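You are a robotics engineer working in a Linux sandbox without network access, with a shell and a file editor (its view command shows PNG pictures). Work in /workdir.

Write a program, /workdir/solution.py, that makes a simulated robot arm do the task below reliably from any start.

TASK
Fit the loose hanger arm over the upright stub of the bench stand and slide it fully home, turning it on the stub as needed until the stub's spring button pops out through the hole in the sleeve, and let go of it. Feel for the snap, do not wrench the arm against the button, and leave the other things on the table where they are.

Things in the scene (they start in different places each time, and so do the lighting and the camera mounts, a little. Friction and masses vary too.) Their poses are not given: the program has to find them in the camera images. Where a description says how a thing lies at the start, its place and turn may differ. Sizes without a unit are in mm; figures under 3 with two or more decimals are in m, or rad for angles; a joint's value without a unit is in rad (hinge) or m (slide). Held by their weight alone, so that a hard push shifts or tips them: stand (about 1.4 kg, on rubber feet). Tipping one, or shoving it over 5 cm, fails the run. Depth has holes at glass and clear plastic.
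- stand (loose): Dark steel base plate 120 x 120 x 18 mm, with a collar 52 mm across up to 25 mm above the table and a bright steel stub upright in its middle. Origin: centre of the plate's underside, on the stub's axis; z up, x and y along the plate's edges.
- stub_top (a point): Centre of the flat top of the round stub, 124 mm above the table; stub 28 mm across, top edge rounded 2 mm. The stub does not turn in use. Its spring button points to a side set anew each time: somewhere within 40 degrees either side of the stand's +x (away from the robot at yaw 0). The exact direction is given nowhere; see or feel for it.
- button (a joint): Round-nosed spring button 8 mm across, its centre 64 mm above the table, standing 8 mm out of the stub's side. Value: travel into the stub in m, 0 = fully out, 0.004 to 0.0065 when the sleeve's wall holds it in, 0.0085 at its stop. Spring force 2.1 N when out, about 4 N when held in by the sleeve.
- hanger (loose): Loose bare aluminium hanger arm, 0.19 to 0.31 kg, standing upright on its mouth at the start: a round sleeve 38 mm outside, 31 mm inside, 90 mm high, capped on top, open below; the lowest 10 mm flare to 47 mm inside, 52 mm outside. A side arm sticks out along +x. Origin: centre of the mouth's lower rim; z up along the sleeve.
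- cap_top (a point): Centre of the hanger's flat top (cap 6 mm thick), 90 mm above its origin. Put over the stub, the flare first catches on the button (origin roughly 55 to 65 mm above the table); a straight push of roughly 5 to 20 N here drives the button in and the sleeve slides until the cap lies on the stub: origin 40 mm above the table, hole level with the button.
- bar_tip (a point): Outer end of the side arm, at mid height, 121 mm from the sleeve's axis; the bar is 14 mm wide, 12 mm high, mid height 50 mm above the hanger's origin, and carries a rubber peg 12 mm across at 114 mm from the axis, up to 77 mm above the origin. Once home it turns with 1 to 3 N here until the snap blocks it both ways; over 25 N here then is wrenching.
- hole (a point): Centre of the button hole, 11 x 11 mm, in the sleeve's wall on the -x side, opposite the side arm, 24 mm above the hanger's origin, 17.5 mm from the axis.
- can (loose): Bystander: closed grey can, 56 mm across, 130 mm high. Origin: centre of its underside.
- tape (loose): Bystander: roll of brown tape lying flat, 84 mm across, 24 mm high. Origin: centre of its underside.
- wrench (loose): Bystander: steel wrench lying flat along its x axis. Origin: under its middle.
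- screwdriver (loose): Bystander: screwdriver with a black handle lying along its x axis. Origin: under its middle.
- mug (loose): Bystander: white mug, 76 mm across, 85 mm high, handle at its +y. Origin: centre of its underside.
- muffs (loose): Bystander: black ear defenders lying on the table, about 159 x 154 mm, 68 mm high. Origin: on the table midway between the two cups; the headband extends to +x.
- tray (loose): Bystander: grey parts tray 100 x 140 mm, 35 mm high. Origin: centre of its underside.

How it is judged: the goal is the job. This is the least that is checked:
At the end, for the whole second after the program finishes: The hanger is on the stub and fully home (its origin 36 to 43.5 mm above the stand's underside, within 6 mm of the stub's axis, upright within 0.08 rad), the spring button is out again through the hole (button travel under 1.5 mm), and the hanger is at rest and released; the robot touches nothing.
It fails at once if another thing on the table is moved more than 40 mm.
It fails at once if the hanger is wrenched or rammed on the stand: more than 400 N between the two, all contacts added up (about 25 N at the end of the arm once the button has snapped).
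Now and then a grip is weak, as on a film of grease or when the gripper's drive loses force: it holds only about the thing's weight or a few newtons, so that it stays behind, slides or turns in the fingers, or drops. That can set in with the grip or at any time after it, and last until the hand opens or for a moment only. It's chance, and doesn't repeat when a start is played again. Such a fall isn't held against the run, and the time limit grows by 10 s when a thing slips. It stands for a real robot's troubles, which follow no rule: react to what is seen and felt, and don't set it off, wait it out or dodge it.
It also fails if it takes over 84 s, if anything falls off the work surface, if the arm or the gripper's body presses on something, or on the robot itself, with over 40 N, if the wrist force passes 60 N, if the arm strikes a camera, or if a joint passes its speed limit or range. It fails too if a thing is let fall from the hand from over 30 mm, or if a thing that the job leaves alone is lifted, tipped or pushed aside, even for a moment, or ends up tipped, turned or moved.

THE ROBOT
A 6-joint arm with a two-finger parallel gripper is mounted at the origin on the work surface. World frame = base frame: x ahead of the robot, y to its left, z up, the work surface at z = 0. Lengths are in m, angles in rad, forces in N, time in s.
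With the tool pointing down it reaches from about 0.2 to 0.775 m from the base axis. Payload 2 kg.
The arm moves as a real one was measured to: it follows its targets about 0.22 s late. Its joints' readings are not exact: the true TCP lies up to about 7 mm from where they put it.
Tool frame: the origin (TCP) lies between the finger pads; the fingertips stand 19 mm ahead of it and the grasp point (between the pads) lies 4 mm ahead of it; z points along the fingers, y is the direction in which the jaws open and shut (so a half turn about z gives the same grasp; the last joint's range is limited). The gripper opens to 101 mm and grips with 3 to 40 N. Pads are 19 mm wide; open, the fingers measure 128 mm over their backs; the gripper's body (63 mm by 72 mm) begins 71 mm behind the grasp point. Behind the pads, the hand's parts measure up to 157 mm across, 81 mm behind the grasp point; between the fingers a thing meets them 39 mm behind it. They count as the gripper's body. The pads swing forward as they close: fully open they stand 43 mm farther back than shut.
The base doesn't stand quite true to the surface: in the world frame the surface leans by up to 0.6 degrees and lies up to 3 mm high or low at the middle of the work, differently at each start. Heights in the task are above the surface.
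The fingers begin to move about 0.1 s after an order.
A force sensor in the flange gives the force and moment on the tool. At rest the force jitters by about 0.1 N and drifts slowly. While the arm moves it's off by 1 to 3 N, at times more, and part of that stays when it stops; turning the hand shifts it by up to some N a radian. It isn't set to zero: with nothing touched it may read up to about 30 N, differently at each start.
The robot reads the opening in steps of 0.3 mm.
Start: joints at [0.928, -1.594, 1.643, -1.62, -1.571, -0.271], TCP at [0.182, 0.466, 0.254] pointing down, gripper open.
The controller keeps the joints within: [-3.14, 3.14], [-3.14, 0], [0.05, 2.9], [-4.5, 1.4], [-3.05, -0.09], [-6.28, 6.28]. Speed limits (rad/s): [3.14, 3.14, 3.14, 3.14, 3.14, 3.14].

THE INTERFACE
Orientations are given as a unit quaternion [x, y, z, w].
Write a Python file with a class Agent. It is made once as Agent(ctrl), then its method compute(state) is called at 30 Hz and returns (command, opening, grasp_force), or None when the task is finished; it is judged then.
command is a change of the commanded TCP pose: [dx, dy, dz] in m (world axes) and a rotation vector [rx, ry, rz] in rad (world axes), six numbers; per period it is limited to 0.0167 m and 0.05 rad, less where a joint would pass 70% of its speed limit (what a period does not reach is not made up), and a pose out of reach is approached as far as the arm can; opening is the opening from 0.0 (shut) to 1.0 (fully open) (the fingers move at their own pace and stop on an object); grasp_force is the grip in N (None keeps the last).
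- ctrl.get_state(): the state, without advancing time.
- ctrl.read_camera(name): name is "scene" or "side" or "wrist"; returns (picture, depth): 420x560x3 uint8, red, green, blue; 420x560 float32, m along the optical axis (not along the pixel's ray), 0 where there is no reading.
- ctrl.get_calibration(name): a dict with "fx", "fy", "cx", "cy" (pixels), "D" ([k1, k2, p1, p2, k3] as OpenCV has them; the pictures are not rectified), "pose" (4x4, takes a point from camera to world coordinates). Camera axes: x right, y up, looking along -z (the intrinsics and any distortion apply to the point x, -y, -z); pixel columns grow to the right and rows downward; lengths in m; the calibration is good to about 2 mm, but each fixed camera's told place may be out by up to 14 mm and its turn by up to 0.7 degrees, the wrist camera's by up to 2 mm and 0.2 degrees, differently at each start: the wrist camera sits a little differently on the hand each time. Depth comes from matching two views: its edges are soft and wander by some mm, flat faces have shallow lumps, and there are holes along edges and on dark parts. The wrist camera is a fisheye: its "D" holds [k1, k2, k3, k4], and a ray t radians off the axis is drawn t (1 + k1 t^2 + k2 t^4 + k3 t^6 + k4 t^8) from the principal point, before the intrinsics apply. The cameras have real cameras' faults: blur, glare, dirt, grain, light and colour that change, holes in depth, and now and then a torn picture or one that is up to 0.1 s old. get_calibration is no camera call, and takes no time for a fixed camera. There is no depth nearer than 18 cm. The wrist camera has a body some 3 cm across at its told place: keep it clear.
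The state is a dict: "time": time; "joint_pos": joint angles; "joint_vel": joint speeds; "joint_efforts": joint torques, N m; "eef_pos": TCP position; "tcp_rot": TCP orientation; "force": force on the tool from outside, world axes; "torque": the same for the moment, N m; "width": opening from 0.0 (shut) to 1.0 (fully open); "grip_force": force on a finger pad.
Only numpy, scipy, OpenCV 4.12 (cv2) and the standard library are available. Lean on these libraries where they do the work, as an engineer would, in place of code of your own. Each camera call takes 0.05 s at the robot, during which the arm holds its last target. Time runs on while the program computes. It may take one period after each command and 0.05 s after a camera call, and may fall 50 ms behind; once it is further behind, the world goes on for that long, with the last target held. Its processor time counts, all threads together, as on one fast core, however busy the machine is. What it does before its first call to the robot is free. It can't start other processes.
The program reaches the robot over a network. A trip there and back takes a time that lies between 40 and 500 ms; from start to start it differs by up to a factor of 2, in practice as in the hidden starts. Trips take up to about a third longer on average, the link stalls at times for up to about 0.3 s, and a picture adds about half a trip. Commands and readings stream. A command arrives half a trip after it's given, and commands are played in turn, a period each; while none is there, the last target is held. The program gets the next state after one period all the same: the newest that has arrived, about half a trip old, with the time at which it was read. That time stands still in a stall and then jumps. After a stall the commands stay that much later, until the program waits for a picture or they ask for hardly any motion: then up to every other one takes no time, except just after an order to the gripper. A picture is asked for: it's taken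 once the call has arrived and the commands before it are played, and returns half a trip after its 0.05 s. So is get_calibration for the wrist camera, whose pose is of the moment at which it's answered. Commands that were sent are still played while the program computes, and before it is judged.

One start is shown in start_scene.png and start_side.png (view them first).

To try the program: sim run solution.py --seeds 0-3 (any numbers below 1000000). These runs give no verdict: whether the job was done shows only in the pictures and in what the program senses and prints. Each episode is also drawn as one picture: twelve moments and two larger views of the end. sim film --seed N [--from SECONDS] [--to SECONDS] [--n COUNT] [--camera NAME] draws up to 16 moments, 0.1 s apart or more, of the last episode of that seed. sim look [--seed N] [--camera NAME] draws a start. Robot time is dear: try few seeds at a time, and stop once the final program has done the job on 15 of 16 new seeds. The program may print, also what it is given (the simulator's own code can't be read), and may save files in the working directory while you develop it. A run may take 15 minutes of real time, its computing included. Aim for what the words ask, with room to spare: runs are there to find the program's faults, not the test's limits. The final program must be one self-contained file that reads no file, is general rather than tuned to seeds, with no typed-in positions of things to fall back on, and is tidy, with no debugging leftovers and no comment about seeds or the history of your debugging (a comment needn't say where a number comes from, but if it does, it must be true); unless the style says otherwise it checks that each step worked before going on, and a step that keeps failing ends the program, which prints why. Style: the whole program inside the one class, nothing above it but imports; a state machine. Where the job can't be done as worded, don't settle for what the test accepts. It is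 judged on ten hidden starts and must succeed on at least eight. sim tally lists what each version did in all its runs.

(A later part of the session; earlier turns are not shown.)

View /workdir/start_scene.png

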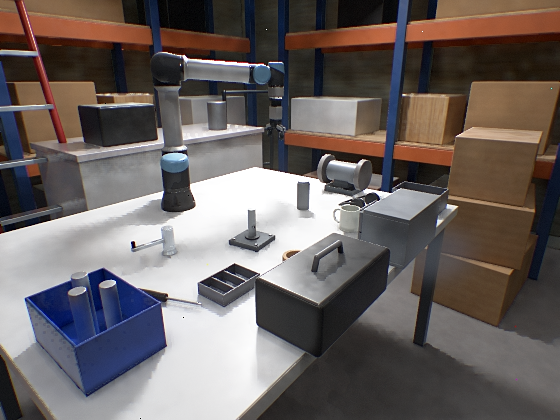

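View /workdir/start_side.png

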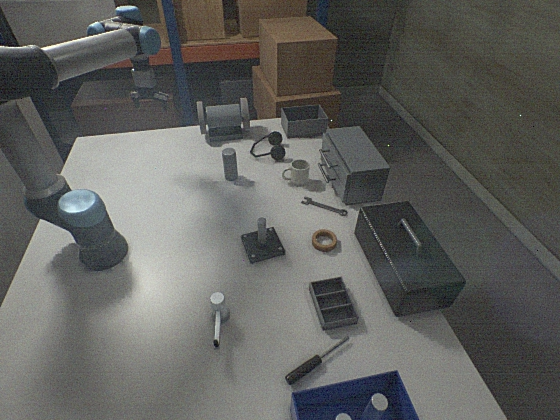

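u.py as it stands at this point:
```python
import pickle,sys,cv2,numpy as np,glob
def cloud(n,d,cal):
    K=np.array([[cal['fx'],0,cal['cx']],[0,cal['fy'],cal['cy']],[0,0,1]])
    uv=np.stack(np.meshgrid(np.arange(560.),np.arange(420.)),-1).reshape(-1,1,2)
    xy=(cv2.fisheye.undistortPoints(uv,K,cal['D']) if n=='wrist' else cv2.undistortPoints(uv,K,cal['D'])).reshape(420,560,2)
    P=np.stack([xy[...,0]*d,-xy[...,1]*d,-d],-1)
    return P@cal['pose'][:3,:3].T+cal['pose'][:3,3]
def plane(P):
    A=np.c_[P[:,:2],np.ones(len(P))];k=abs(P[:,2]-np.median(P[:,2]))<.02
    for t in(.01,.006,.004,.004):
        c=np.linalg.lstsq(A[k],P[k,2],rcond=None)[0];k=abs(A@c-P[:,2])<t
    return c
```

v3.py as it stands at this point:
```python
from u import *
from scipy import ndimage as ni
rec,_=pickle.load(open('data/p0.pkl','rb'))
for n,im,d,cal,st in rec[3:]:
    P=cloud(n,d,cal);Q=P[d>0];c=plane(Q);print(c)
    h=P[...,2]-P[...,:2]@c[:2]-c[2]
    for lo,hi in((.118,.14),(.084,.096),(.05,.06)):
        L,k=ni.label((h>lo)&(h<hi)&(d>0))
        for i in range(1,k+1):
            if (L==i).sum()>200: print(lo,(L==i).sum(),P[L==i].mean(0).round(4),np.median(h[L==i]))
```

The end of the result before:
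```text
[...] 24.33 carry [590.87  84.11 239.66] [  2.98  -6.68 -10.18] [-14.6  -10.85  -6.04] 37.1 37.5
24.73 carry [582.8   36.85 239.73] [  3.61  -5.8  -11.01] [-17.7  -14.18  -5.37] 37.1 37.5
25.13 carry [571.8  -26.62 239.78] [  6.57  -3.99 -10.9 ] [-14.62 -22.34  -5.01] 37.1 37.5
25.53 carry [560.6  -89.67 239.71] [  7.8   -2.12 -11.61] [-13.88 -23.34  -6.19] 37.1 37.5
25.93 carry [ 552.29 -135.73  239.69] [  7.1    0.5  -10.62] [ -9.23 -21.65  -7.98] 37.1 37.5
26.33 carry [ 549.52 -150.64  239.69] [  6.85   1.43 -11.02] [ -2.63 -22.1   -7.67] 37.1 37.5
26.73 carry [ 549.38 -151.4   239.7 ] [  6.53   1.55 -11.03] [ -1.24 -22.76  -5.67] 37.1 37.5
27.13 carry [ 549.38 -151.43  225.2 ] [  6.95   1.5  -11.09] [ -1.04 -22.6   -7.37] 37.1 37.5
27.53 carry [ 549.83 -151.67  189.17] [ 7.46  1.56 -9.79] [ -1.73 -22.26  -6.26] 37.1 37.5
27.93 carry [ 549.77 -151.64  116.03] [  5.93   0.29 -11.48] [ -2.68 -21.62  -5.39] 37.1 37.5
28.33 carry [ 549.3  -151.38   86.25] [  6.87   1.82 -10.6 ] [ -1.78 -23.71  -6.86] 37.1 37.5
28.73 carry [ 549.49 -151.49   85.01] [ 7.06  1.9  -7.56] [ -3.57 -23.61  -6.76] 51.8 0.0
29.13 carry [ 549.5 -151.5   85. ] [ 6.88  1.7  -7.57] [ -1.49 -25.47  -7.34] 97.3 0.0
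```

```bash
cd /workdir; cat > v5.py <<'E'
from u import *
rec,log=pickle.load(open('data/q0.pkl','rb'))
o=[]
for i in(0,2,4,8,11,15):
    n,im,d,cal,st=rec[i]
    P=cloud(n,d,cal);Q=P[d>0];c=plane(Q[::7]);Q[:,2]-=Q[:,:2]@c[:2]+c[2]
    Q[:,:2]-=[.595,.042];Q=Q[np.hypot(Q[:,0],Q[:,1])<.035]*1000
    a=np.zeros((280,280,3),'u1');b=np.zeros((520,280,3),'u1')
    for x,y,z in Q[np.argsort(Q[:,2])]:
        col=(0,0,255) if 58<z<71 else (90,90,90) if z>119 else (255,100,0) if z>30 else None
        if col: cv2.circle(a,(int(140+4*x),int(140-4*y)),1,col,-1)
        cv2.circle(b,(int(140+4*x),int(515-4*z)),0,(255,255,255),-1)
    o.append(np.vstack([a,b]))
cv2.imwrite('m.png',np.hstack(o))
E
python3 v5.py
```

View /workdir/m.png

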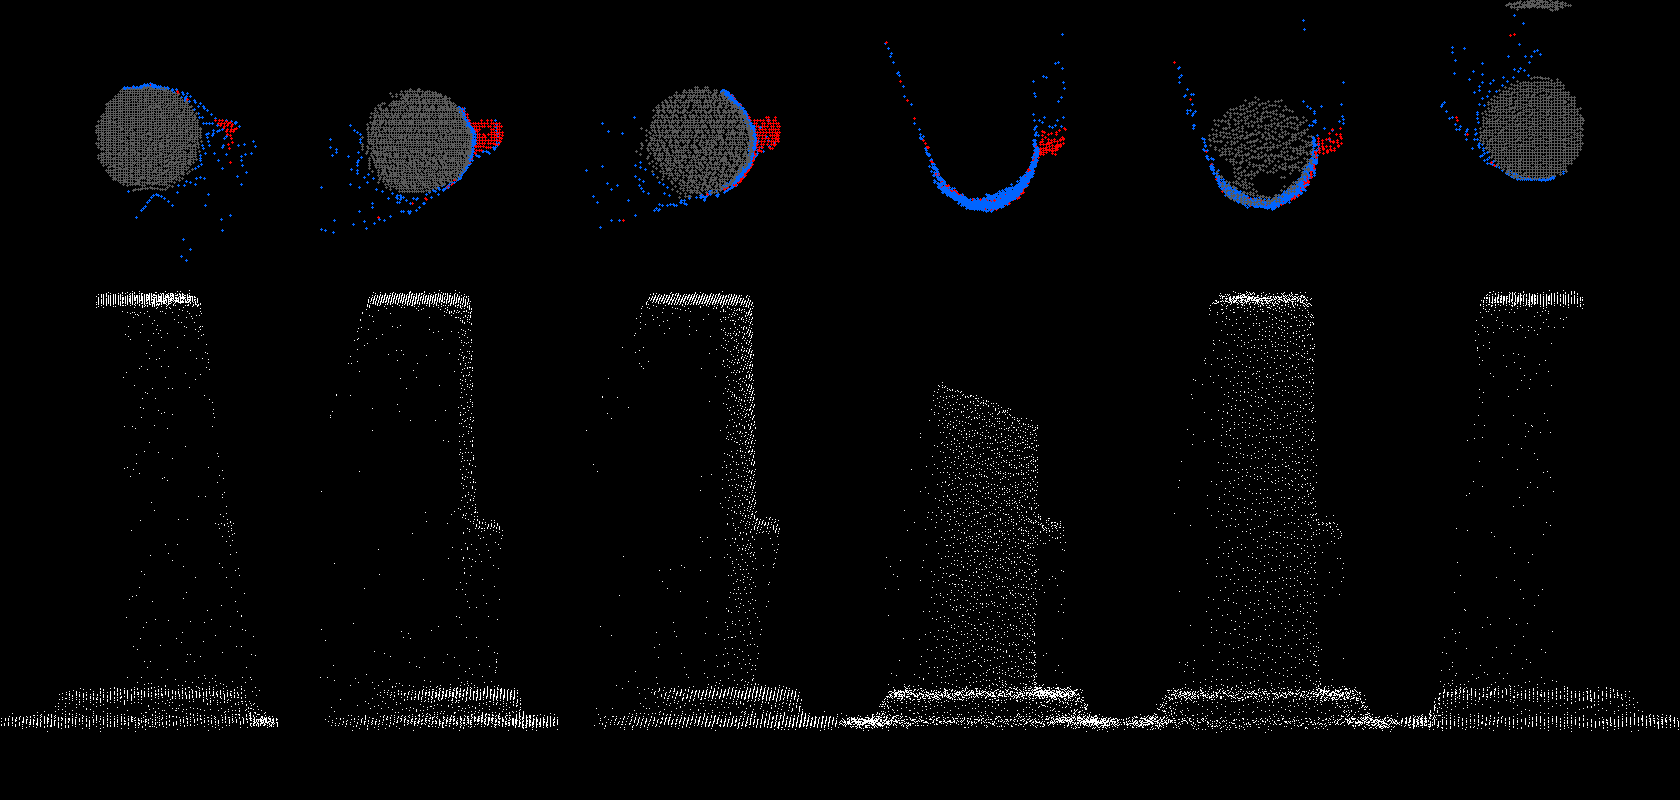

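```bash
cd /workdir; cat > solution.py <<'E'
import collections
import types

import cv2
import numpy as np
from scipy import ndimage
from scipy.optimize import least_squares
from scipy.spatial.transform import Rotation


class Agent:
    """Fits the hanger over the stand's stub and feels for the snap of the button.

    A state machine. Each state is a generator that yields one command per period and
    returns the name of the next state:

        survey -> inspect_stand -> find_hanger -> grasp -> lift -> align -> insert
               -> check_home -> lock -> release -> verify -> done

    A hanger that slipped or fell is let go of and looked for again. A state that is
    entered too often ends the program. Poses are 4x4 matrices; units are m, rad, N, s.
    """

    DT = 1 / 30
    MAX_VISITS = 6

    # The parts.
    STUB_TOP, STUB_RADIUS, BUTTON_HEIGHT = 0.124, 0.014, 0.064
    PLATE_TOP, PLATE_HALF = 0.018, 0.060
    CAP_TOP, SLEEVE_RADIUS = 0.090, 0.019
    HOME = 0.040                  # height of the hanger's mouth when it is home

    # The grip: jaws in line with the side arm, so that its weight cannot swing the hanger.
    GRIP_HEIGHT = 0.077           # TCP above the hanger's mouth; a fingertip just clears the bar
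    GRIP_FORCE = 40.0
    TURN_GRIP_FORCE = 40.0
    FULL_OPENING, APPROACH_OPENING = 0.101, 0.066
    MAX_LEAN = np.pi / 4          # of the hand, over a hanger that lies on its side

    # Moving and feeling.
    CARRY_HEIGHT = 0.155          # of the hanger's mouth
    LOOK_HEIGHT, SEARCH_HEIGHT = 0.25, 0.34
    BUMP_FORCE, SEAT_FORCE, MAX_PUSH = 12.0, 12.0, 30.0
    BLOCK_TORQUE = 0.55           # a free hanger turns with up to 0.36 N m
    MAX_PLAY = np.radians(24)     # of the button in its hole, with the give of the grip

    def __init__(self, ctrl):
        self.ctrl = ctrl
        self.state = None
        self.wrenches = collections.deque(maxlen=8)
        self.zero = np.zeros(6)
        self.target = None        # commanded TCP pose
        self.opening, self.grip_force = 1.0, self.GRIP_FORCE
        self.rays = {}
        self.stand_spots, self.hanger_spots = [], []
        self.stand = None         # pose of the stand
        self.button_yaw = 0.0     # direction of the button in the stand's frame
        self.hanger = None        # last known pose of the hanger
        self.held = None          # pose of the hanger in the tool frame
        self.locked_yaw = None    # the hanger's turn on the stand once the snap has been felt
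        self.surface, self.normals = self.hanger_surface()
        self.templates = self.resting_templates()
        self.machine = self.run()

    def compute(self, state):
        self.state = state
        self.wrenches.append(np.r_[state["force"], state["torque"]])
        if self.target is None:
            self.target = self.tool()
        command = next(self.machine, None)
        if command is None:
            return None
        return command, self.opening, self.grip_force

    def run(self):
        visits = collections.Counter()
        name = "survey"
        while name not in ("done", "failed"):
            visits[name] += 1
            if visits[name] > self.MAX_VISITS:
                name = self.fail(f"step '{name}' was tried {self.MAX_VISITS} times")
            else:
                name = yield from getattr(self, name)()

    def say(self, text):
        print(f"{self.state['time']:5.1f} s  {text}")

    def fail(self, reason):
        self.say(f"giving up: {reason}")
        return "failed"

    # ------------------------------------------------------------------ states

    def survey(self):
        """List the likely places of stand and hanger, as the fixed cameras see them."""
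        for camera in ("side", "scene"):
            stands, hangers = self.rough_places(self.look(camera))
            self.stand_spots += stands
            self.hanger_spots += hangers
        yield from self.pause(self.DT)
        if not self.stand_spots or not self.hanger_spots:
            self.say("the fixed cameras do not show both stand and hanger")
            return "survey"
        return "inspect_stand"

    def inspect_stand(self):
        """Measure the stub, and the direction of its button, from the far side."""
        if not self.stand_spots:
            return "survey"
        spot = self.stand_spots.pop(0)
        for yaw in (0.0, 0.7, -0.7):
            yield from self.go(self.viewpoint(spot, yaw, 0.20))
            view = self.look("wrist")
            stand = self.fit_stand(view, spot)
            if stand is None:
                continue
            self.stand, spot = stand, stand[:2, 3]
            button = self.find_button(view)
            if button is not None:
                self.button_yaw = button
                self.say(f"stand at {spot.round(3)}, button at {np.degrees(button):.0f} deg")
                return "find_hanger"
        if self.stand is None:
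            self.say(f"no stand at {spot.round(3)}")
            return "inspect_stand"
        self.say("the button cannot be seen and will be felt for")
        return "find_hanger"

    def find_hanger(self):
        """Look for the hanger, however it stands or lies, around where it should be."""
        if self.hanger is None:
            views = [(spot, self.LOOK_HEIGHT) for spot in self.hanger_spots]
        else:
            spot = self.apply(self.hanger, [0.02, 0, 0.05])[:2]
            steps = [(0, 0), (0, 0.15), (0, -0.15), (-0.15, 0), (0.12, 0)]
            views = [(spot + step, self.SEARCH_HEIGHT) for step in steps]
            if self.on_stub(self.hanger):
                views.insert(0, (spot, self.LOOK_HEIGHT))
        yield from self.rise_to(0.20)
        for spot, height in views:
            hanger = yield from self.look_for_hanger(spot, height)
            if hanger is None:
                continue
            middle = self.apply(hanger, [0.02, 0, 0.05])[:2]
            if height > self.LOOK_HEIGHT or np.linalg.norm(middle - spot) > 0.06:
                hanger = yield from self.look_for_hanger(middle, self.LOOK_HEIGHT)
            if hanger is not None:
                self.hanger = hanger
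                self.say(f"hanger at {hanger[:3, 3].round(3)}, "
                         f"tilted {np.degrees(self.tilt(hanger)):.0f} deg")
                return "grasp"
        return self.fail("the hanger is nowhere to be seen")

    def grasp(self):
        """Take the sleeve just under its cap."""
        if self.tilt(self.hanger) > np.radians(125):
            return self.fail("the hanger lies upside down")
        grip = self.grip_pose(self.hanger)
        self.opening = self.APPROACH_OPENING / self.FULL_OPENING
        before = grip @ self.pose(position=[0, 0, -0.045])
        above = before.copy()
        above[2, 3] = max(before[2, 3], 0.18)
        yield from self.move(above)
        if not (yield from self.go(before, speed=0.2)):
            return self.fail("the hanger is out of reach")
        yield from self.tare()
        if not (yield from self.move(grip, speed=0.07, stop=self.bumped)):
            self.say("the hand met something on its way to the hanger")
            yield from self.go(before)
            return "find_hanger"
        yield from self.settle()
        yield from self.set_jaws(0.0, self.GRIP_FORCE)
        if not self.holding():
            self.say("the fingers did not close on the sleeve")
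            return "let_go"
        self.held = np.linalg.inv(grip) @ self.hanger
        return "insert" if self.on_stub(self.hanger) else "lift"

    def lift(self):
        """Raise the hanger clear of everything, then carry it next to the stub."""
        raised = self.hanger.copy()
        raised[2, 3] = self.stand[2, 3] + self.CARRY_HEIGHT
        if (yield from self.move(raised @ np.linalg.inv(self.held), speed=0.25, stop=self.dropped)):
            return "align"
        return self.lost()

    def align(self):
        """Measure the held hanger and the stub in one picture, and bring them in line."""
        yaw = self.button_yaw + np.pi
        beside = self.tool_for(self.CARRY_HEIGHT, yaw)
        if self.lean() < self.MAX_LEAN / 2:
            beside[:2, 3] -= 0.048 * beside[:2, 0]    # or the flare would hide the stub
        if not (yield from self.move(beside, stop=self.dropped)):
            return self.lost()
        yield from self.settle()
        view = self.look("wrist")
        if self.dropped():
            return self.lost()
        stand = self.fit_stand(view, self.stand[:2, 3])
        if not self.measure_held(view) or stand is None:
            self.say("hanger and stub are not both clear in the picture")
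            return "align"
        self.adopt_stand(stand)
        if not (yield from self.move(self.tool_for(self.STUB_TOP + 0.012, yaw), speed=0.12,
                                     stop=self.dropped)):
            return self.lost()
        yield from self.settle()
        yield from self.tare()
        return "insert"

    def insert(self):
        """Slide the sleeve down, giving way sideways, over the button and onto its seat."""
        up = self.stand[:3, 2]
        heights = collections.deque(maxlen=45)
        while not self.dropped():
            push = self.wrench()[:3] @ up
            ordered = self.on_stand(self.target @ self.held)[2, 3]
            heights.append(self.on_stand(self.tool() @ self.held)[2, 3])
            seated = heights[-1] < self.HOME + 0.0015 and push > self.SEAT_FORCE
            stuck = len(heights) == heights.maxlen and heights[0] - heights[-1] < 0.0005
            if seated or stuck or ordered < self.HOME - 0.008:
                yield from self.ease_off()
                return "check_home"
            speed = np.interp(ordered, [0.041, 0.046, 0.066, 0.076, 0.100, 0.110],
                              [0.003, 0.010, 0.010, 0.035, 0.035, 0.018])
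            speed *= np.clip(1 - push / self.MAX_PUSH, -0.5, 1)
            yield self.step(self.pose(position=self.give_way() - up * speed * self.DT) @ self.target)
        return self.lost()

    def check_home(self):
        """See whether the hanger, and not only the hand, went all the way down."""
        if not self.measure_held(self.look("wrist")):
            self.say("the held hanger is not clear in the picture")
            return "let_go"
        height = self.on_stand(self.hanger)[2, 3]
        if height > self.STUB_TOP - 0.015:
            self.say("the sleeve caught on the top of the stub")
            return "lift"
        if not self.is_home(self.hanger):
            self.say(f"the hanger stopped at {1000 * height:.0f} mm")
            return "let_go"
        if self.lean() > 0.1:
            self.say("the hanger is home; taking a straight grip to turn it")
            return "let_go"
        yield from self.set_jaws(0.0, self.TURN_GRIP_FORCE)
        return "lock"

    def lock(self):
        """Turn to and fro, ever wider, until the button blocks the hanger both ways."""
        block = None
        for reach in np.radians([14, -14, 30, -30, 80, -80]):
            yaw = yield from self.turn_until_blocked(self.button_yaw + np.pi + reach)
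            if yaw is not None:
                block = yield from self.turn_until_blocked(yaw - np.sign(reach) * self.MAX_PLAY)
            if block is not None:
                self.locked_yaw = (yaw + block) / 2
                self.say(f"snapped: blocked both ways, {np.degrees(abs(yaw - block)):.0f} deg apart")
                yield from self.turn_until_blocked(self.locked_yaw, feel=False)
                return "release"
            yield from self.settle()
            held = self.held
            if not self.measure_held(self.look("wrist")) or self.angle(held, self.held) > 0.08:
                self.say("the hanger slips in the fingers")
                return "let_go"
        self.say("no snap within the button's range")
        return "let_go"

    def release(self):
        yield from self.withdraw()
        return "verify"

    def verify(self):
        """With the hand clear, see that the hanger is home and has stayed as it snapped."""
        spot = self.stand[:2, 3]
        for _ in range(2):
            hanger = yield from self.look_for_hanger(spot, self.LOOK_HEIGHT)
            if hanger is not None:
                break
        else:
            return "find_hanger"
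        self.hanger = hanger
        turned = abs(self.wrap(self.yaw(self.on_stand(hanger)) - self.locked_yaw))
        if not self.is_home(hanger) or turned > self.MAX_PLAY / 2:
            self.say("the hanger did not stay as it was left")
            return "grasp"
        self.say(f"done: the hanger is locked, at {1000 * self.on_stand(hanger)[2, 3]:.1f} mm")
        return "done"

    def let_go(self):
        """Give up a grip that is no good; the hanger is resting on something."""
        yield from self.withdraw()
        return "find_hanger"

    def lost(self):
        self.say("the hanger slipped out of the fingers")
        self.hanger = self.tool() @ self.held
        return "let_go"

    # ------------------------------------------------------------------ acting and feeling

    def step(self, pose):
        """The command that takes the target to a nearby pose."""
        turn = Rotation.from_matrix(pose[:3, :3] @ self.target[:3, :3].T)
        command = np.r_[pose[:3, 3] - self.target[:3, 3], turn.as_rotvec()]
        self.target = pose
        return command

    def pause(self, seconds):
        for _ in range(round(seconds / self.DT)):
            yield np.zeros(6)

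    def move(self, goal, speed=0.35, spin=1.25, stop=None):
        """Straight move with ramps, minding the last joint's range. False if stopped."""
        start = self.target
        first, last = Rotation.from_matrix(start[:3, :3]), Rotation.from_matrix(goal[:3, :3])
        twist = self.wrap(2 * np.arctan2(*(last * first.inv()).as_quat()[2:]))
        tool = self.tool()
        swing = np.arctan2(goal[1, 3], goal[0, 3]) - np.arctan2(tool[1, 3], tool[0, 3])
        pending = self.wrap(self.yaw(start) - self.yaw(tool))
        if abs(self.state["joint_pos"][5] + swing - pending - twist) > 5.5:
            twist -= np.copysign(2 * np.pi, twist)
        rest = (Rotation.from_euler("z", -twist) * last * first.inv()).as_rotvec()
        shift = goal[:3, 3] - start[:3, 3]
        cruise = max(np.linalg.norm(shift) / speed, np.hypot(twist, np.linalg.norm(rest)) / spin)
        periods = int(cruise / self.DT) + 1
        rate = np.convolve(np.ones(periods), np.hanning(14)[1:-1])
        for u in np.cumsum(rate) / rate.sum():
            if stop is not None and stop():
                return False
            rotation = Rotation.from_euler("z", u * twist) * Rotation.from_rotvec(u * rest) * first
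            yield self.step(self.pose(rotation, start[:3, 3] + u * shift))
        return True

    def settle(self):
        """Wait for the arm to stand still. True if it stands at its target."""
        still = 0
        for period in range(45):
            yield np.zeros(6)
            tool = self.tool()
            arrived = (np.linalg.norm(tool[:3, 3] - self.target[:3, 3]) < 0.002
                       and self.angle(tool, self.target) < 0.01)
            still = still + 1 if np.abs(self.state["joint_vel"]).max() < 0.01 else 0
            if arrived and still >= 3:
                return True
        return arrived

    def go(self, goal, speed=0.35):
        """Move through free space and stop there, making up for anything the arm left out."""
        for _ in range(2):
            yield from self.move(goal, speed)
            if (yield from self.settle()):
                return True
            self.target = self.tool()
        return False

    def rise_to(self, height):
        if self.target[2, 3] < height - 0.005:
            yield from self.move(self.pose(position=[0, 0, height - self.target[2, 3]]) @ self.target)

    def withdraw(self):
        """Open the hand and back it off along its fingers."""
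        yield from self.set_jaws(self.APPROACH_OPENING / self.FULL_OPENING, self.GRIP_FORCE)
        yield from self.move(self.target @ self.pose(position=[0, 0, -0.05]), speed=0.2)
        yield from self.rise_to(0.20)
        self.opening = 1.0

    def set_jaws(self, opening, force):
        self.opening, self.grip_force = opening, force
        widths = collections.deque(maxlen=6)
        yield from self.pause(0.4)
        for _ in range(60):
            widths.append(self.state["width"])
            if len(widths) == widths.maxlen and np.ptp(widths) < 0.004:
                if opening == 0.0 or abs(widths[-1] - opening) < 0.05:
                    break
            yield np.zeros(6)

    def holding(self):
        return abs(self.state["width"] * self.FULL_OPENING - 2 * self.SLEEVE_RADIUS) < 0.005

    def dropped(self):
        return self.state["width"] * self.FULL_OPENING < 2 * self.SLEEVE_RADIUS - 0.008

    def tare(self):
        yield from self.pause(0.15)
        self.zero = np.mean(self.wrenches, axis=0)

    def wrench(self):
        """Force and moment on the tool since the last tare."""
        return np.mean(list(self.wrenches)[-2:], axis=0) - self.zero

    def bumped(self):
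        return np.linalg.norm(self.wrench()[:3]) > self.BUMP_FORCE

    def give_way(self):
        """One period's shift that yields to the force across the stub."""
        up, force = self.stand[:3, 2], self.wrench()[:3]
        across = force - (force @ up) * up
        size = np.linalg.norm(across)
        return across / max(size, 1e-6) * np.clip(size - 2.0, 0, 10) * 0.0004 * self.DT

    def ease_off(self):
        """Back off until the hand only just presses the hanger down."""
        up = self.stand[:3, 2]
        yield from self.pause(0.2)
        for _ in range(45):
            excess = self.wrench()[:3] @ up - 5.0
            if excess < 1.5:
                break
            back = up * min(excess * 0.00012, 0.003) * self.DT
            yield self.step(self.pose(position=self.give_way() + back) @ self.target)
        yield from self.pause(0.2)

    def turn_until_blocked(self, goal, feel=True):
        """Turn the hanger on the stub towards a yaw. Returns the yaw at which it is blocked."""
        up = self.stand[:3, 2]
        yaw = self.yaw(self.on_stand(self.target @ self.held))
        remaining = self.wrap(goal - yaw)
        sense, yaw, remaining = np.sign(remaining), goal - remaining, abs(remaining)
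        waited = 0.0
        while waited < 0.4 and not self.dropped():
            resistance = -sense * (self.wrench()[3:] @ up)
            if feel and resistance > self.BLOCK_TORQUE:
                return yaw + self.wrap(self.yaw(self.on_stand(self.tool() @ self.held)) - yaw)
            turn = min(remaining, 0.10 * self.DT)
            remaining -= turn
            yaw += sense * turn
            waited += self.DT if turn == 0 else 0
            pivot = (self.target @ self.held)[:3, 3]
            rotation = Rotation.from_rotvec(sense * turn * up)
            shift = pivot - rotation.apply(pivot) + self.give_way()
            yield self.step(self.pose(rotation, shift) @ self.target)
        return None

    # ------------------------------------------------------------------ geometry

    @staticmethod
    def pose(rotation=None, position=(0, 0, 0)):
        pose = np.eye(4)
        pose[:3, 3] = position
        if rotation is not None:
            pose[:3, :3] = rotation.as_matrix()
        return pose

    @staticmethod
    def apply(pose, points):
        return np.asarray(points) @ pose[:3, :3].T + pose[:3, 3]

    @staticmethod
    def local(pose, points):
        return (points - pose[:3, 3]) @ pose[:3, :3]

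    @staticmethod
    def wrap(angle):
        return (angle + np.pi) % (2 * np.pi) - np.pi

    @staticmethod
    def yaw(pose):
        return np.arctan2(pose[1, 0], pose[0, 0])

    @staticmethod
    def tilt(pose):
        return np.arccos(np.clip(pose[2, 2], -1, 1))

    @staticmethod
    def angle(a, b):
        return Rotation.from_matrix(a[:3, :3].T @ b[:3, :3]).magnitude()

    def tool(self):
        return self.pose(Rotation.from_quat(self.state["tcp_rot"]), self.state["eef_pos"])

    def lean(self):
        """Angle between the fingers and the held hanger's axis."""
        return np.pi - self.tilt(self.held)

    def on_stand(self, pose):
        return np.linalg.inv(self.stand) @ pose

    def on_stub(self, hanger):
        x, y, z = self.on_stand(hanger)[:3, 3]
        return np.hypot(x, y) < 0.012 and z < self.STUB_TOP - 0.005 and self.tilt(hanger) < 0.35

    def is_home(self, hanger):
        return self.on_stub(hanger) and self.on_stand(hanger)[2, 3] < self.HOME + 0.0025

    def tool_for(self, height, yaw):
        """The tool pose that puts the held hanger on the stub's axis."""
        hanger = self.stand @ self.pose(Rotation.from_euler("z", yaw), [0, 0, height])
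        return hanger @ np.linalg.inv(self.held)

    def viewpoint(self, spot, yaw, height):
        """A tool pose, pointing down, from which the wrist camera sees a spot well."""
        position = np.r_[spot - 0.02 * np.array([np.cos(yaw), np.sin(yaw)]), height]
        return self.pose(Rotation.from_euler("xz", [np.pi, yaw]), position)

    def grip_pose(self, hanger):
        """Along the sleeve's axis if it stands; slanting, camera uppermost, if it lies."""
        axis, tilt = hanger[:3, 2], self.tilt(hanger)
        if tilt < self.MAX_LEAN:
            approach, jaws = -axis, hanger[:3, 0]
        else:
            outward = np.r_[axis[:2], 0] / np.linalg.norm(axis[:2])
            lean = max(tilt - self.MAX_LEAN, self.MAX_LEAN * 0.9)
            approach = -np.sin(lean) * outward - [0, 0, np.cos(lean)]
            jaws = np.cross([0, 0, 1], outward)
        grip = np.eye(4)
        grip[:3, :3] = np.column_stack([np.cross(jaws, approach), jaws, approach])
        grip[:3, 3] = self.apply(hanger, [0, 0, self.GRIP_HEIGHT - 0.004]) - 0.004 * approach
        return grip

    # ------------------------------------------------------------------ models of the parts

    @staticmethod
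    def extrude(a, b):
        """Signed distance to the intersection of two perpendicular shapes."""
        return np.hypot(np.maximum(a, 0), np.maximum(b, 0)) + np.minimum(np.maximum(a, b), 0)

    def hanger_distance(self, points):
        x, y, z = points.T
        wall = np.hypot(x, y) - self.SLEEVE_RADIUS - 0.7 * np.clip(0.010 - z, 0, 0.010)
        sleeve = self.extrude(wall, np.abs(z - self.CAP_TOP / 2) - self.CAP_TOP / 2)
        section = self.extrude(np.abs(y) - 0.007, np.abs(z - 0.050) - 0.006)
        bar = self.extrude(section, np.abs(x - 0.069) - 0.052)
        peg = self.extrude(np.hypot(x - 0.114, y) - 0.006, np.abs(z - 0.066) - 0.011)
        return np.minimum(sleeve, np.minimum(bar, peg))

    def stub_distance(self, points):
        x, y, z = points.T
        edge = 0.002
        return self.extrude(np.hypot(x, y) - self.STUB_RADIUS + edge, z - self.STUB_TOP + edge) - edge

    def base_distance(self, points):
        x, y, z = points.T
        plate = self.extrude(np.maximum(np.abs(x), np.abs(y)) - self.PLATE_HALF, z - self.PLATE_TOP)
        return np.minimum(plate, self.extrude(np.hypot(x, y) - 0.026, z - 0.025))

    def hanger_surface(self):
        """Points spread over the hanger's outside, and their normals."""
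        grid = np.mgrid[-0.03:0.125:0.002, -0.03:0.031:0.002, -0.0035:0.095:0.002].reshape(3, -1).T
        points = grid[np.abs(self.hanger_distance(grid)) < 0.001]
        normals = np.column_stack([self.hanger_distance(points + e) - self.hanger_distance(points - e)
                                   for e in 1e-4 * np.eye(3)])
        normals /= np.linalg.norm(normals, axis=1, keepdims=True) + 1e-12
        points -= normals * self.hanger_distance(points)[:, None]
        mouth = (points[:, 2] < 0.001) & (np.hypot(points[:, 0], points[:, 1]) < 0.024)
        return points[~mouth], normals[~mouth]

    def resting_templates(self):
        """For each way the hanger can rest: points on its top, and points just outside it."""
        templates = []
        for roll, pitch in ((0, 0), (0, 25), (86, 7), (-86, 7), (180, 7)):
            rotation = Rotation.from_euler("xy", [roll, pitch], degrees=True)
            anchor = rotation.apply([0, 0, 0.05 if abs(roll) == 86 else self.CAP_TOP * (roll == 0)])
            points = rotation.apply(self.surface) - anchor
            cell, size = 0.003, 101
            tops = self.height_map(points, np.full(2, -cell * size / 2), cell, size)
            solid = ndimage.binary_closing(np.isfinite(tops))
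            tops = np.where(np.isfinite(tops), tops, ndimage.maximum_filter(tops, 3))
            level = tops[size // 2, size // 2] if roll != 180 else 0.0
            gap, nearest = ndimage.distance_transform_edt(~solid, return_indices=True)
            sets = []
            for mask in (ndimage.binary_erosion(solid), (gap > 3) & (gap < 5)):
                cells = np.argwhere(mask)
                cells = cells[np.linspace(0, len(cells) - 1, 36).astype(int)]
                z = tops[tuple(nearest[:, cells[:, 0], cells[:, 1]])] - level
                sets.append(np.c_[(cells - size // 2) * cell, z])
            templates.append((self.pose(rotation, -anchor - [0, 0, level]), *sets))
        return templates

    # ------------------------------------------------------------------ seeing

    def look(self, camera):
        """A depth picture as world points, with the table's plane and their heights over it."""
        _, depth = self.ctrl.read_camera(camera)
        calibration = self.ctrl.get_calibration(camera)
        self.state = self.ctrl.get_state()
        matrix = np.array([[calibration["fx"], 0, calibration["cx"]],
                           [0, calibration["fy"], calibration["cy"]], [0, 0, 1.0]])
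        distortion = np.asarray(calibration["D"], float)
        if camera not in self.rays:
            rows, columns = np.indices(depth.shape, float)
            undistort = cv2.fisheye.undistortPoints if camera == "wrist" else cv2.undistortPoints
            xy = undistort(np.dstack([columns, rows]).reshape(-1, 1, 2), matrix, distortion)
            self.rays[camera] = np.c_[xy.reshape(-1, 2), np.ones(depth.size)]
        pose = calibration["pose"] @ np.diag([1.0, -1, -1, 1])
        valid = depth.ravel() > 0
        points = self.apply(pose, self.rays[camera][valid] * depth.ravel()[valid, None])
        reach = np.hypot(points[:, 0], points[:, 1])
        points = points[(reach > 0.17) & (reach < 0.9) & (points[:, 0] > 0) & (points[:, 2] > -0.06)]
        plane = self.fit_table(points[::9])
        heights = points[:, 2] - points[:, :2] @ plane[:2] - plane[2]
        return types.SimpleNamespace(depth=depth, pose=pose, matrix=matrix, distortion=distortion,
                                     plane=plane, points=points[heights > 0.006],
                                     heights=heights[heights > 0.006], everything=points)

    @staticmethod
    def fit_table(points):
        """Coefficients of z = a x + b y + c."""
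        points = points[points[:, 2] < 0.05]
        if len(points) < 100:
            return np.zeros(3)
        design = np.c_[points[:, :2], np.ones(len(points))]
        plane = np.array([0, 0, np.percentile(points[:, 2], 35)])
        for band in (0.012, 0.008, 0.005, 0.003, 0.003):
            near = np.abs(design @ plane - points[:, 2]) < band
            plane = np.linalg.lstsq(design[near], points[near, 2], rcond=None)[0]
        return plane

    @staticmethod
    def height_map(points, corner, cell, size):
        """Highest z in each cell of a square grid; -inf where there is no point."""
        cells = np.floor((points[:, :2] - corner) / cell).astype(int)
        inside = ((cells >= 0) & (cells < size)).all(axis=1)
        tops = np.full((size, size), -np.inf)
        np.maximum.at(tops, tuple(cells[inside].T), points[inside, 2])
        return tops

    def rough_places(self, view):
        """Places of slim upright things as high as the stub, and as the hanger; best first."""
        tall = (view.heights > 0.065) & (view.heights < 0.2)
        xy, heights = view.points[tall, :2], view.heights[tall]
        cells = ((xy + 0.9) / 0.006).astype(int)
        occupied = np.zeros((301, 301), bool)
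        occupied[tuple(cells.T)] = True
        labels, count = ndimage.label(ndimage.binary_dilation(occupied))
        labels = labels[tuple(cells.T)]
        stands, hangers = [], []
        for label in range(1, count + 1):
            member = labels == label
            if member.sum() < 12:
                continue
            top = np.percentile(heights[member], 92)
            crown = xy[member & (heights > top - 0.015)]
            centre = np.median(crown, axis=0)
            radius = np.percentile(np.linalg.norm(crown - centre, axis=1), 80)
            distance = np.linalg.norm(view.points[:, :2] - centre, axis=1)
            around = view.heights[(distance > 0.032) & (distance < 0.055)]
            on_plate = np.sum(np.abs(around - self.PLATE_TOP) < 0.007) > member.sum() / 2
            if np.linalg.norm(centre) < 0.78:
                stands.append((abs(top - self.STUB_TOP) / 0.015 + abs(radius - 0.013) / 0.01
                               + 1.5 * (not on_plate), centre))
                hangers.append((abs(top - self.CAP_TOP) / 0.01 + abs(radius - 0.017) / 0.01, centre))
        return [[centre for cost, centre in sorted(found, key=lambda item: item[0]) if cost < 3]
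                for found in (stands, hangers)]

    def fit_stand(self, view, spot):
        """Pose of the stand near a spot, from its stub and plate; None if it is not there."""
        distance = np.linalg.norm(view.points[:, :2] - spot, axis=1)
        top = view.points[(distance < 0.045) & (np.abs(view.heights - self.STUB_TOP) < 0.005)]
        if len(top) < 80:
            return None
        normal = np.r_[-view.plane[:2], 1.0]
        upright = Rotation.align_vectors([normal], [[0, 0, 1]])[0]
        stand = self.pose(upright, np.median(top, axis=0) - upright.apply([0, 0, self.STUB_TOP]))
        points = self.local(stand, view.points[distance < 0.14])
        stub = points[(points[:, 2] > 0.075) & (self.stub_distance(points) < 0.008)]
        fit = least_squares(lambda shift: self.stub_distance(stub - shift), np.zeros(3),
                            loss="cauchy", f_scale=0.0006, x_scale=0.001)
        points -= fit.x
        plate = points[np.abs(points[:, 2] - self.PLATE_TOP) < 0.003][::3]
        turns = np.radians(np.arange(-45, 45, 1.5))
        covered = [np.sum(self.base_distance(Rotation.from_euler("z", -turn).apply(plate)) < 0.003)
                   for turn in turns] if len(plate) else [0]
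        if np.median(np.abs(fit.fun)) > 0.0015 or max(covered) < 300:
            return None
        turn = turns[np.array(covered) >= 0.995 * max(covered)].mean()
        return stand @ self.pose(Rotation.from_euler("z", turn), fit.x)

    def adopt_stand(self, stand):
        """Take a new measurement of the stub's axis, keeping the frame's turn about it."""
        turn = self.yaw(np.linalg.inv(stand) @ self.stand)
        self.stand = stand @ self.pose(Rotation.from_euler("z", turn))

    def find_button(self, view):
        """Direction of the densest bump on the stub at the button's height, if there is one."""
        x, y, z = self.local(self.stand, view.points).T
        radius = np.hypot(x, y)
        bump = (radius > 0.016) & (radius < 0.023) & (np.abs(z - self.BUTTON_HEIGHT - 0.001) < 0.005)
        angles = np.arctan2(y[bump], x[bump])
        if len(angles) < 15:
            return None
        close = np.abs(self.wrap(angles[:, None] - angles)) < 0.25
        best = angles[close[close.sum(axis=1).argmax()]]
        if len(best) < max(15, 0.6 * len(angles)):
            return None
        return np.angle(np.exp(1j * best).sum())

    def loose_points(self, view):
        """What stands over the table, less the stand's base."""
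        return view.points[self.base_distance(self.local(self.stand, view.points)) > 0.005]

    def look_for_hanger(self, spot, height):
        """Look down on a spot and return the hanger's pose, if it is in view."""
        self.opening = 1.0
        yield from self.go(self.viewpoint(spot, self.yaw(self.target), height))
        view = self.look("wrist")
        points = self.loose_points(view)
        for guess in self.resting_guesses(view, points, spot):
            hanger = self.fit_hanger(view, points, guess)
            if hanger is not None:
                return hanger
        return None

    def resting_guesses(self, view, points, spot):
        """The resting poses whose templates match the picture's height map best."""
        cell, size = 0.004, 200
        corner = spot - cell * size / 2
        tops = self.height_map(view.everything, corner, cell, size).astype(np.float32)
        loose = self.height_map(points, corner, cell, size)
        anchors = np.argwhere(ndimage.binary_erosion(
            ndimage.binary_closing(loose > view.plane @ np.r_[spot, 1] + 0.028), iterations=2))
        anchors = anchors[(anchors % 2 == 0).all(axis=1) & (np.abs(anchors - size / 2) < 62).all(axis=1)]
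        anchors = anchors[np.isfinite(loose[tuple(anchors.T)])]
        if not len(anchors):
            return []
        levels = tops[tuple(anchors.T)]
        flat = anchors @ [size, 1]
        matches = []
        for rest, inside, outside in self.templates:
            for yaw in np.radians(np.arange(0, 360, 8)):
                turn = Rotation.from_euler("z", yaw)
                over = []
                for samples in (turn.apply(inside), turn.apply(outside)):
                    offsets = np.round(samples[:, :2] / cell).astype(int) @ [size, 1]
                    over.append(tops.ravel()[flat[:, None] + offsets] - levels[:, None] - samples[:, 2])
                fits = np.where(np.isfinite(over[0]), np.clip(1 - (over[0] / 0.012) ** 2, 0, 1), 0.3)
                score = fits.mean(axis=1) + (over[1] < -0.004).mean(axis=1)
                best = score.argmax()
                place = np.r_[corner + (anchors[best] + 0.5) * cell, levels[best]]
                matches.append((score[best], self.pose(turn, place) @ rest))
        guesses = []
        for _, pose in sorted(matches, key=lambda match: -match[0]):
            if all(self.angle(pose, other) > 0.35 for other in guesses):
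                guesses.append(pose)
            if len(guesses) == 6:
                break
        return guesses

    def fit_hanger(self, view, points, guess):
        """Fit the hanger's model to the points near a guess; None unless the picture bears it out."""
        centre = self.pose(position=[0.01, 0, 0.05])
        pose = guess
        points = points[np.linalg.norm(points - self.apply(guess, [0.04, 0, 0.05]), axis=1) < 0.13]
        for gate, scale, count in ((0.020, 0.003, 400), (0.006, 0.0008, 2000)):
            near = self.local(pose, points)
            near = near[np.abs(self.hanger_distance(near)) < gate]
            if len(near) < 150:
                return None
            near = near[::max(1, len(near) // count)]

            def change(x):
                return centre @ self.pose(Rotation.from_rotvec(x[3:]), x[:3] - Rotation.from_rotvec(
                    x[3:]).apply(centre[:3, 3]))

            fit = least_squares(lambda x: self.hanger_distance(self.local(change(x), near)),
                                np.zeros(6), loss="cauchy", f_scale=scale, ftol=1e-4, max_nfev=30,
                                x_scale=[0.003] * 3 + [0.06] * 3)
            pose = pose @ change(fit.x)
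        return pose if self.borne_out(view, pose) else None

    def borne_out(self, view, pose):
        """Whether the depth picture shows both sleeve and bar there, and does not see through them."""
        seen_from = np.linalg.inv(view.pose) @ pose
        points = self.apply(seen_from, self.surface)
        facing = np.sum((self.normals @ seen_from[:3, :3].T) * points, axis=1)
        pixels = cv2.fisheye.projectPoints(points[:, None], np.zeros(3), np.zeros(3), view.matrix,
                                           view.distortion)[0].reshape(-1, 2)
        depth = ndimage.map_coordinates(view.depth, pixels.T[::-1], order=0)
        seen = (facing < -0.4 * np.linalg.norm(points, axis=1)) & (depth > 0)
        hit = seen & (np.abs(depth - points[:, 2]) < 0.004)
        miss = seen & (depth > points[:, 2] + 0.006)
        bar = self.surface[:, 0] > 0.03
        return all(hit[part].sum() > max(50, 3 * miss[part].sum()) for part in (bar, ~bar))

    def measure_held(self, view):
        """Update the hanger's pose in the hand, where it may have slid or turned."""
        tool, points = self.tool(), self.loose_points(view)
        pad = self.pose(position=[0, 0, self.GRIP_HEIGHT])
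        for slide, roll, turn in ((0, 0, 0), (0.015, 0, 0), (0, 0, 0.35), (0, 0, -0.35),
                                  (0.01, 0.4, 0), (0.01, -0.4, 0)):
            slip = self.pose(Rotation.from_euler("xz", [roll, turn]), [0, 0, -slide])
            hanger = self.fit_hanger(view, points, tool @ self.held @ pad @ slip @ np.linalg.inv(pad))
            if hanger is not None:
                self.hanger, self.held = hanger, np.linalg.inv(tool) @ hanger
                return True
        return False
E
cat > hook.py <<'E'


import pickle, time, os
_Base = Agent
class Agent(_Base):
    def __init__(s, ctrl):
        s.rec=[]; s.log=[]; s.tag=''
        class C:
            def get_state(_): return ctrl.get_state()
            def read_camera(_,n):
                s._p=ctrl.read_camera(n); return s._p
            def get_calibration(_,n):
                c=ctrl.get_calibration(n); s.rec.append((n,*s._p,c,dict(ctrl.get_state(),tag=s.tag,stand=s.stand,held=s.held,hanger=s.hanger))); return c
        super().__init__(C())
        for n in 'survey inspect_stand find_hanger grasp lift align insert check_home lock release verify let_go'.split():
            def w(n=n,f=getattr(s,n)):
                s.tag=n; s.trail.append(f"{n}@{s.state['time']:.1f}"); return f()
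            setattr(s,n,w)
        s.trail=[]
    def measure_held(s,v):
        r=super().measure_held(v)
        print('      held',r,(s.held[:3,3]*1000).round(1),Rotation.from_matrix(s.held[:3,:3]).as_euler('xyz',degrees=True).round(1),'on stand',(s.on_stand(s.hanger)[:3,3]*1000).round(1))
        return r
    def dump(s):
        print(' '.join(s.trail))
        name=f"data/r{int(s.log[0]['force'][0]*1000)%100000}.pkl"; print(name)
        pickle.dump((s.rec,s.log),open(name,'wb'))
    def compute(s,st):
        try: r=super().compute(st)
        except Exception:
            s.dump(); raise
        e=dict(st,tag=s.tag,w=s.wrench())
        if s.held is not None:
            for k,T in(('cmd',s.target),('act',s.tool())):
                H=s.on_stand(T@s.held); e[k]=np.r_[H[:3,3]*1000,np.degrees(s.wrap(s.yaw(H)-s.button_yaw-np.pi))]
        s.log.append(e)
        if r is None or (st['time']>82 and not hasattr(s,'dumped')): s.dump(); s.dumped=1
        return r
E
cat > off.py <<'E'
from u import *
import time
from solution import Agent,Rotation
np.set_printoptions(suppress=True,precision=3,linewidth=150)
class C:
    def read_camera(s,n): return s.r[1],s.r[2]
    def get_calibration(s,n): return s.r[3]
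    def get_state(s): return s.r[4]
c=C();a=Agent(c)
def view(r): c.r=r; return a.look(r[0])
if __name__=='__main__':
  for f in sorted(glob.glob('data/[fp]*.pkl')):
    rec,_=pickle.load(open(f,'rb'))
    for r in rec[:2]:
        t=time.time();print(r[0],a.rough_places(view(r)),round(time.time()-t,3))
  rec,_=pickle.load(open('data/q0.pkl','rb'))
  for i in (0,2,3,4,5,11,15):
    t=time.time();v=view(rec[i]);S=a.fit_stand(v,np.array([.6,.03]))
    if S is None: print(i,None);continue
    a.stand=S;b=a.find_button(v);print(i,a.apply(S,[0,0,.124])*1000,np.degrees(a.yaw(S)),b and np.degrees(b+a.yaw(S)),round(time.time()-t,3))
  for r in [rec[i] for i in(0,2,6,7,8)]+pickle.load(open('data/p0.pkl','rb'))[0][3:]:
    t=time.time();v=view(r);P=a.loose_points(v);G=a.resting_guesses(v,P,r[4]['eef_pos'][:2]);t1=time.time()-t
    H=[a.fit_hanger(v,P,g) for g in G]
    print([None if h is None else (h[:3,3]*1000).round(1) for h in H],round(t1,3),round(time.time()-t,3))
E
OMP_NUM_THREADS=1 python3 off.py
```

```text
scene [[array([ 0.581, -0.009]), array([ 0.499, -0.318])], [array([0.436, 0.32 ])]] 0.049
side [[array([ 0.575, -0.017]), array([ 0.481, -0.32 ])], [array([0.426, 0.309])]] 0.054
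scene [[array([ 0.511, -0.016]), array([ 0.492, -0.343])], [array([0.475, 0.162])]] 0.022
side [[array([ 0.527, -0.015]), array([ 0.501, -0.338])], [array([0.484, 0.168])]] 0.023
scene [[array([ 0.571, -0.035]), array([0.514, 0.296])], [array([ 0.575, -0.208])]] 0.022
side [[array([ 0.565, -0.036]), array([0.509, 0.299])], [array([ 0.568, -0.207]), array([ 0.535, -0.306])]] 0.025
scene [[array([ 0.658, -0.136]), array([0.496, 0.304])], [array([ 0.623, -0.277])]] 0.022
side [[array([ 0.66 , -0.129]), array([0.493, 0.318])], [array([ 0.623, -0.268])]] 0.025
scene [[array([ 0.573, -0.098]), array([ 0.483, -0.316])], [array([0.512, 0.332])]] 0.022
side [[array([ 0.559, -0.089]), array([ 0.467, -0.309])], [array([0.504, 0.35 ])]] 0.032
scene [[array([0.481, 0.012]), array([ 0.563, -0.335])], [array([0.401, 0.332])]] 0.03
side [[array([0.485, 0.031]), array([ 0.552, -0.314])], [array([0.403, 0.356])]] 0.026
scene [[array([0.618, 0.046]), array([ 0.556, -0.363])], [array([0.502, 0.427])]] 0.025
side [[array([0.604, 0.047]), array([ 0.536, -0.358])], [array([0.481, 0.433])]] 0.031
scene [[array([0.602, 0.061]), array([0.557, 0.286])], [array([ 0.51 , -0.383])]] 0.025
side [[array([0.58 , 0.053]), array([0.535, 0.277])], [array([ 0.486, -0.392]), array([ 0.377, -0.421])]] 0.031
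scene [[array([0.6  , 0.033]), array([0.513, 0.305])], [array([ 0.554, -0.161])]] 0.025
side [[array([0.584, 0.037]), array([0.492, 0.309])], [array([ 0.539, -0.15 ])]] 0.034
0 [597.263  41.424 132.539] -17.25036484813671 10.038196803774268 0.059
2 [593.59   40.957 132.959] -17.25124412300612 7.270403163235961 0.032
3 [593.476  40.927 132.915] -16.50122112737358 7.628995186189427 0.032
4 [593.775  41.504 132.781] -16.501247456602336 5.887800805916634 0.038
5 [593.589  41.282 132.926] -16.501295482662453 6.97826629399536 0.052
11 [594.364  40.21  132.213] -16.500356507615 2.312651500486339 0.044
15 [593.343  45.946 133.178] -16.502269114834267 None 0.048
[None, None, None, None, None, None] 0.073 0.32
[None, None, None, None, None, None] 0.064 0.303
[None, None, array([ 550.8, -151.5,    7. ]), None, array([ 551.5, -152.3,    7. ]), None] 0.053 0.435
[None, None, array([ 551.3, -150.9,    7.1]), None, None, None] 0.076 0.548
[None, None, None, None, None, None] 0.087 0.472
[None, None, None, None, None, None] 0.087 0.632
[None, None, None, None, None, None] 0.077 0.403
[None, None, None, None, None, None] 0.082 0.431
```

```bash
cd /workdir; python3 - <<'E'
s=open('solution.py').read()
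s=s.replace("""            points = rotation.apply(self.surface) - anchor
""","""            points = rotation.apply(self.surface) - anchor
            points = points[points[:, 2] > points[:, 2].min() + 0.011]
""")
s=s.replace("""        stub = points[(points[:, 2] > 0.075) & (self.stub_distance(points) < 0.008)]
""","""        camera = self.local(stand, view.pose[:3, 3])[:2]
        near_side = points[:, :2] @ camera > 0.008 * np.linalg.norm(camera)
        stub = points[(points[:, 2] > np.where(near_side, 0.075, self.STUB_TOP - 0.002))
                      & (self.stub_distance(points) < 0.008)]
""")
open('solution.py','w').write(s)
E
cat > off2.py <<'E'
from off import *
rec,_=pickle.load(open('data/q0.pkl','rb'))
for i in (0,2,3,4,5,11,15):
    t=time.time();v=view(rec[i]);S=a.fit_stand(v,np.array([.6,.03]))
    a.stand=S;b=a.find_button(v);print(i,a.apply(S,[0,0,.124])*1000,np.degrees(a.yaw(S)),b and np.degrees(b+a.yaw(S)),round(time.time()-t,3))
for T in a.templates: print(T[0][:3,3],T[1][:,2].min(),T[1][:,2].max(),T[2][:,2].min())
for r in [rec[i] for i in(6,7,8)]+pickle.load(open('data/p0.pkl','rb'))[0][5:]:
    t=time.time();v=view(r);P=a.loose_points(v);G=a.resting_guesses(v,P,r[4]['eef_pos'][:2]);t1=time.time()-t
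    for g in G:
        h=a.fit_hanger(v,P,g)
        print(g[:3,3]*1000,Rotation.from_matrix(g[:3,:3]).as_euler('xyz',degrees=True),None if h is None else (h[:3,3]*1000).round(1))
    print()
E
python3 off2.py
```

```text
0 [596.942  41.385 132.537] -17.25036484813671 9.985129966354382 0.087
2 [593.623  40.841 132.961] -16.501237249095407 7.629813416595621 0.047
3 [593.52   40.779 132.917] -16.50122112737358 8.276984803362797 0.045
4 [593.847  41.288 132.781] -16.501247456602336 6.660918196221862 0.046
5 [593.639  41.092 132.926] -16.501295482662453 7.823406541645337 0.047
11 [594.297  40.131 132.213] -16.500356507615 2.651764685664408 0.042
15 [593.579  45.951 133.183] -16.502269114834267 None 0.044
[-0.   -0.   -0.09] -0.033999999999999996 1.367609636232503e-07 -0.033999999999999996
[-0.038 -0.    -0.082] -0.07392152745679745 0.005071419140888392 -0.08050247107988558
[-0.     0.05  -0.023] -0.026435974472518213 0.002074924376097135 -0.031107342529213457
[-0.    -0.05  -0.023] -0.03625947946193428 0.0020749243859984196 -0.03096886949007986
[-0. -0. -0.] -0.05780887450969664 0.0029809337903354996 -0.07759860998298217
[ 547.797 -151.222    8.757] [  0.   0. -72.] [ 550.7 -151.6    7.1]
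[ 547.797 -151.222    8.757] [  0.   0. -16.] None
[ 547.797 -151.222    8.757] [   0.    0. -160.] None
[ 547.797 -151.222    8.757] [ 0.  0. 32.] None
[ 547.797 -151.222    8.757] [0. 0. 8.] None
[ 547.797 -151.222    8.757] [  0.   0. 112.] None

[ 554.447 -149.11     8.139] [  0.   0. -80.] [ 551.2 -150.8    7.1]
[ 554.447 -149.11     8.139] [  0.   0. 136.] None
[ 554.447 -149.11     8.139] [   0.    0. -160.] None
[ 554.447 -149.11     8.139] [  0.   0. 160.] None
[ 546.447 -149.11     8.125] [ 0.  0. 88.] None
[ 546.447 -149.11     8.125] [ 0.  0. 32.] [ 551.3 -150.8    7.1]

[ 551.476 -149.498    8.65 ] [  0.   0. -80.] [ 551.  -150.4    7.1]
[ 551.476 -149.498    8.65 ] [  0.   0. 152.] None
[ 551.476 -149.498    8.65 ] [   0.    0. -144.] None
[ 551.476 -149.498    8.65 ] [  0.   0. 176.] None
[ 551.476 -149.498    8.65 ] [  0.   0. -24.] [ 551.  -150.4    7.1]
[ 551.476 -157.498    8.223] [   0.    0. -120.] [ 551.  -150.4    7.1]

[ 549.999 -151.991    7.891] [  0.   0. -72.] [ 552.1 -151.2    6.4]
[ 549.999 -151.991    7.891] [ 0.  0. 64.] None
[ 549.999 -151.991    7.891] [  0.   0. 128.] None
[ 549.999 -151.991    7.891] [ 0.  0. 88.] None
[ 549.999 -151.991    7.891] [  0.   0. -16.] [ 552.1 -151.2    6.4]
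[ 549.999 -151.991    7.891] [0. 0. 8.] None
```

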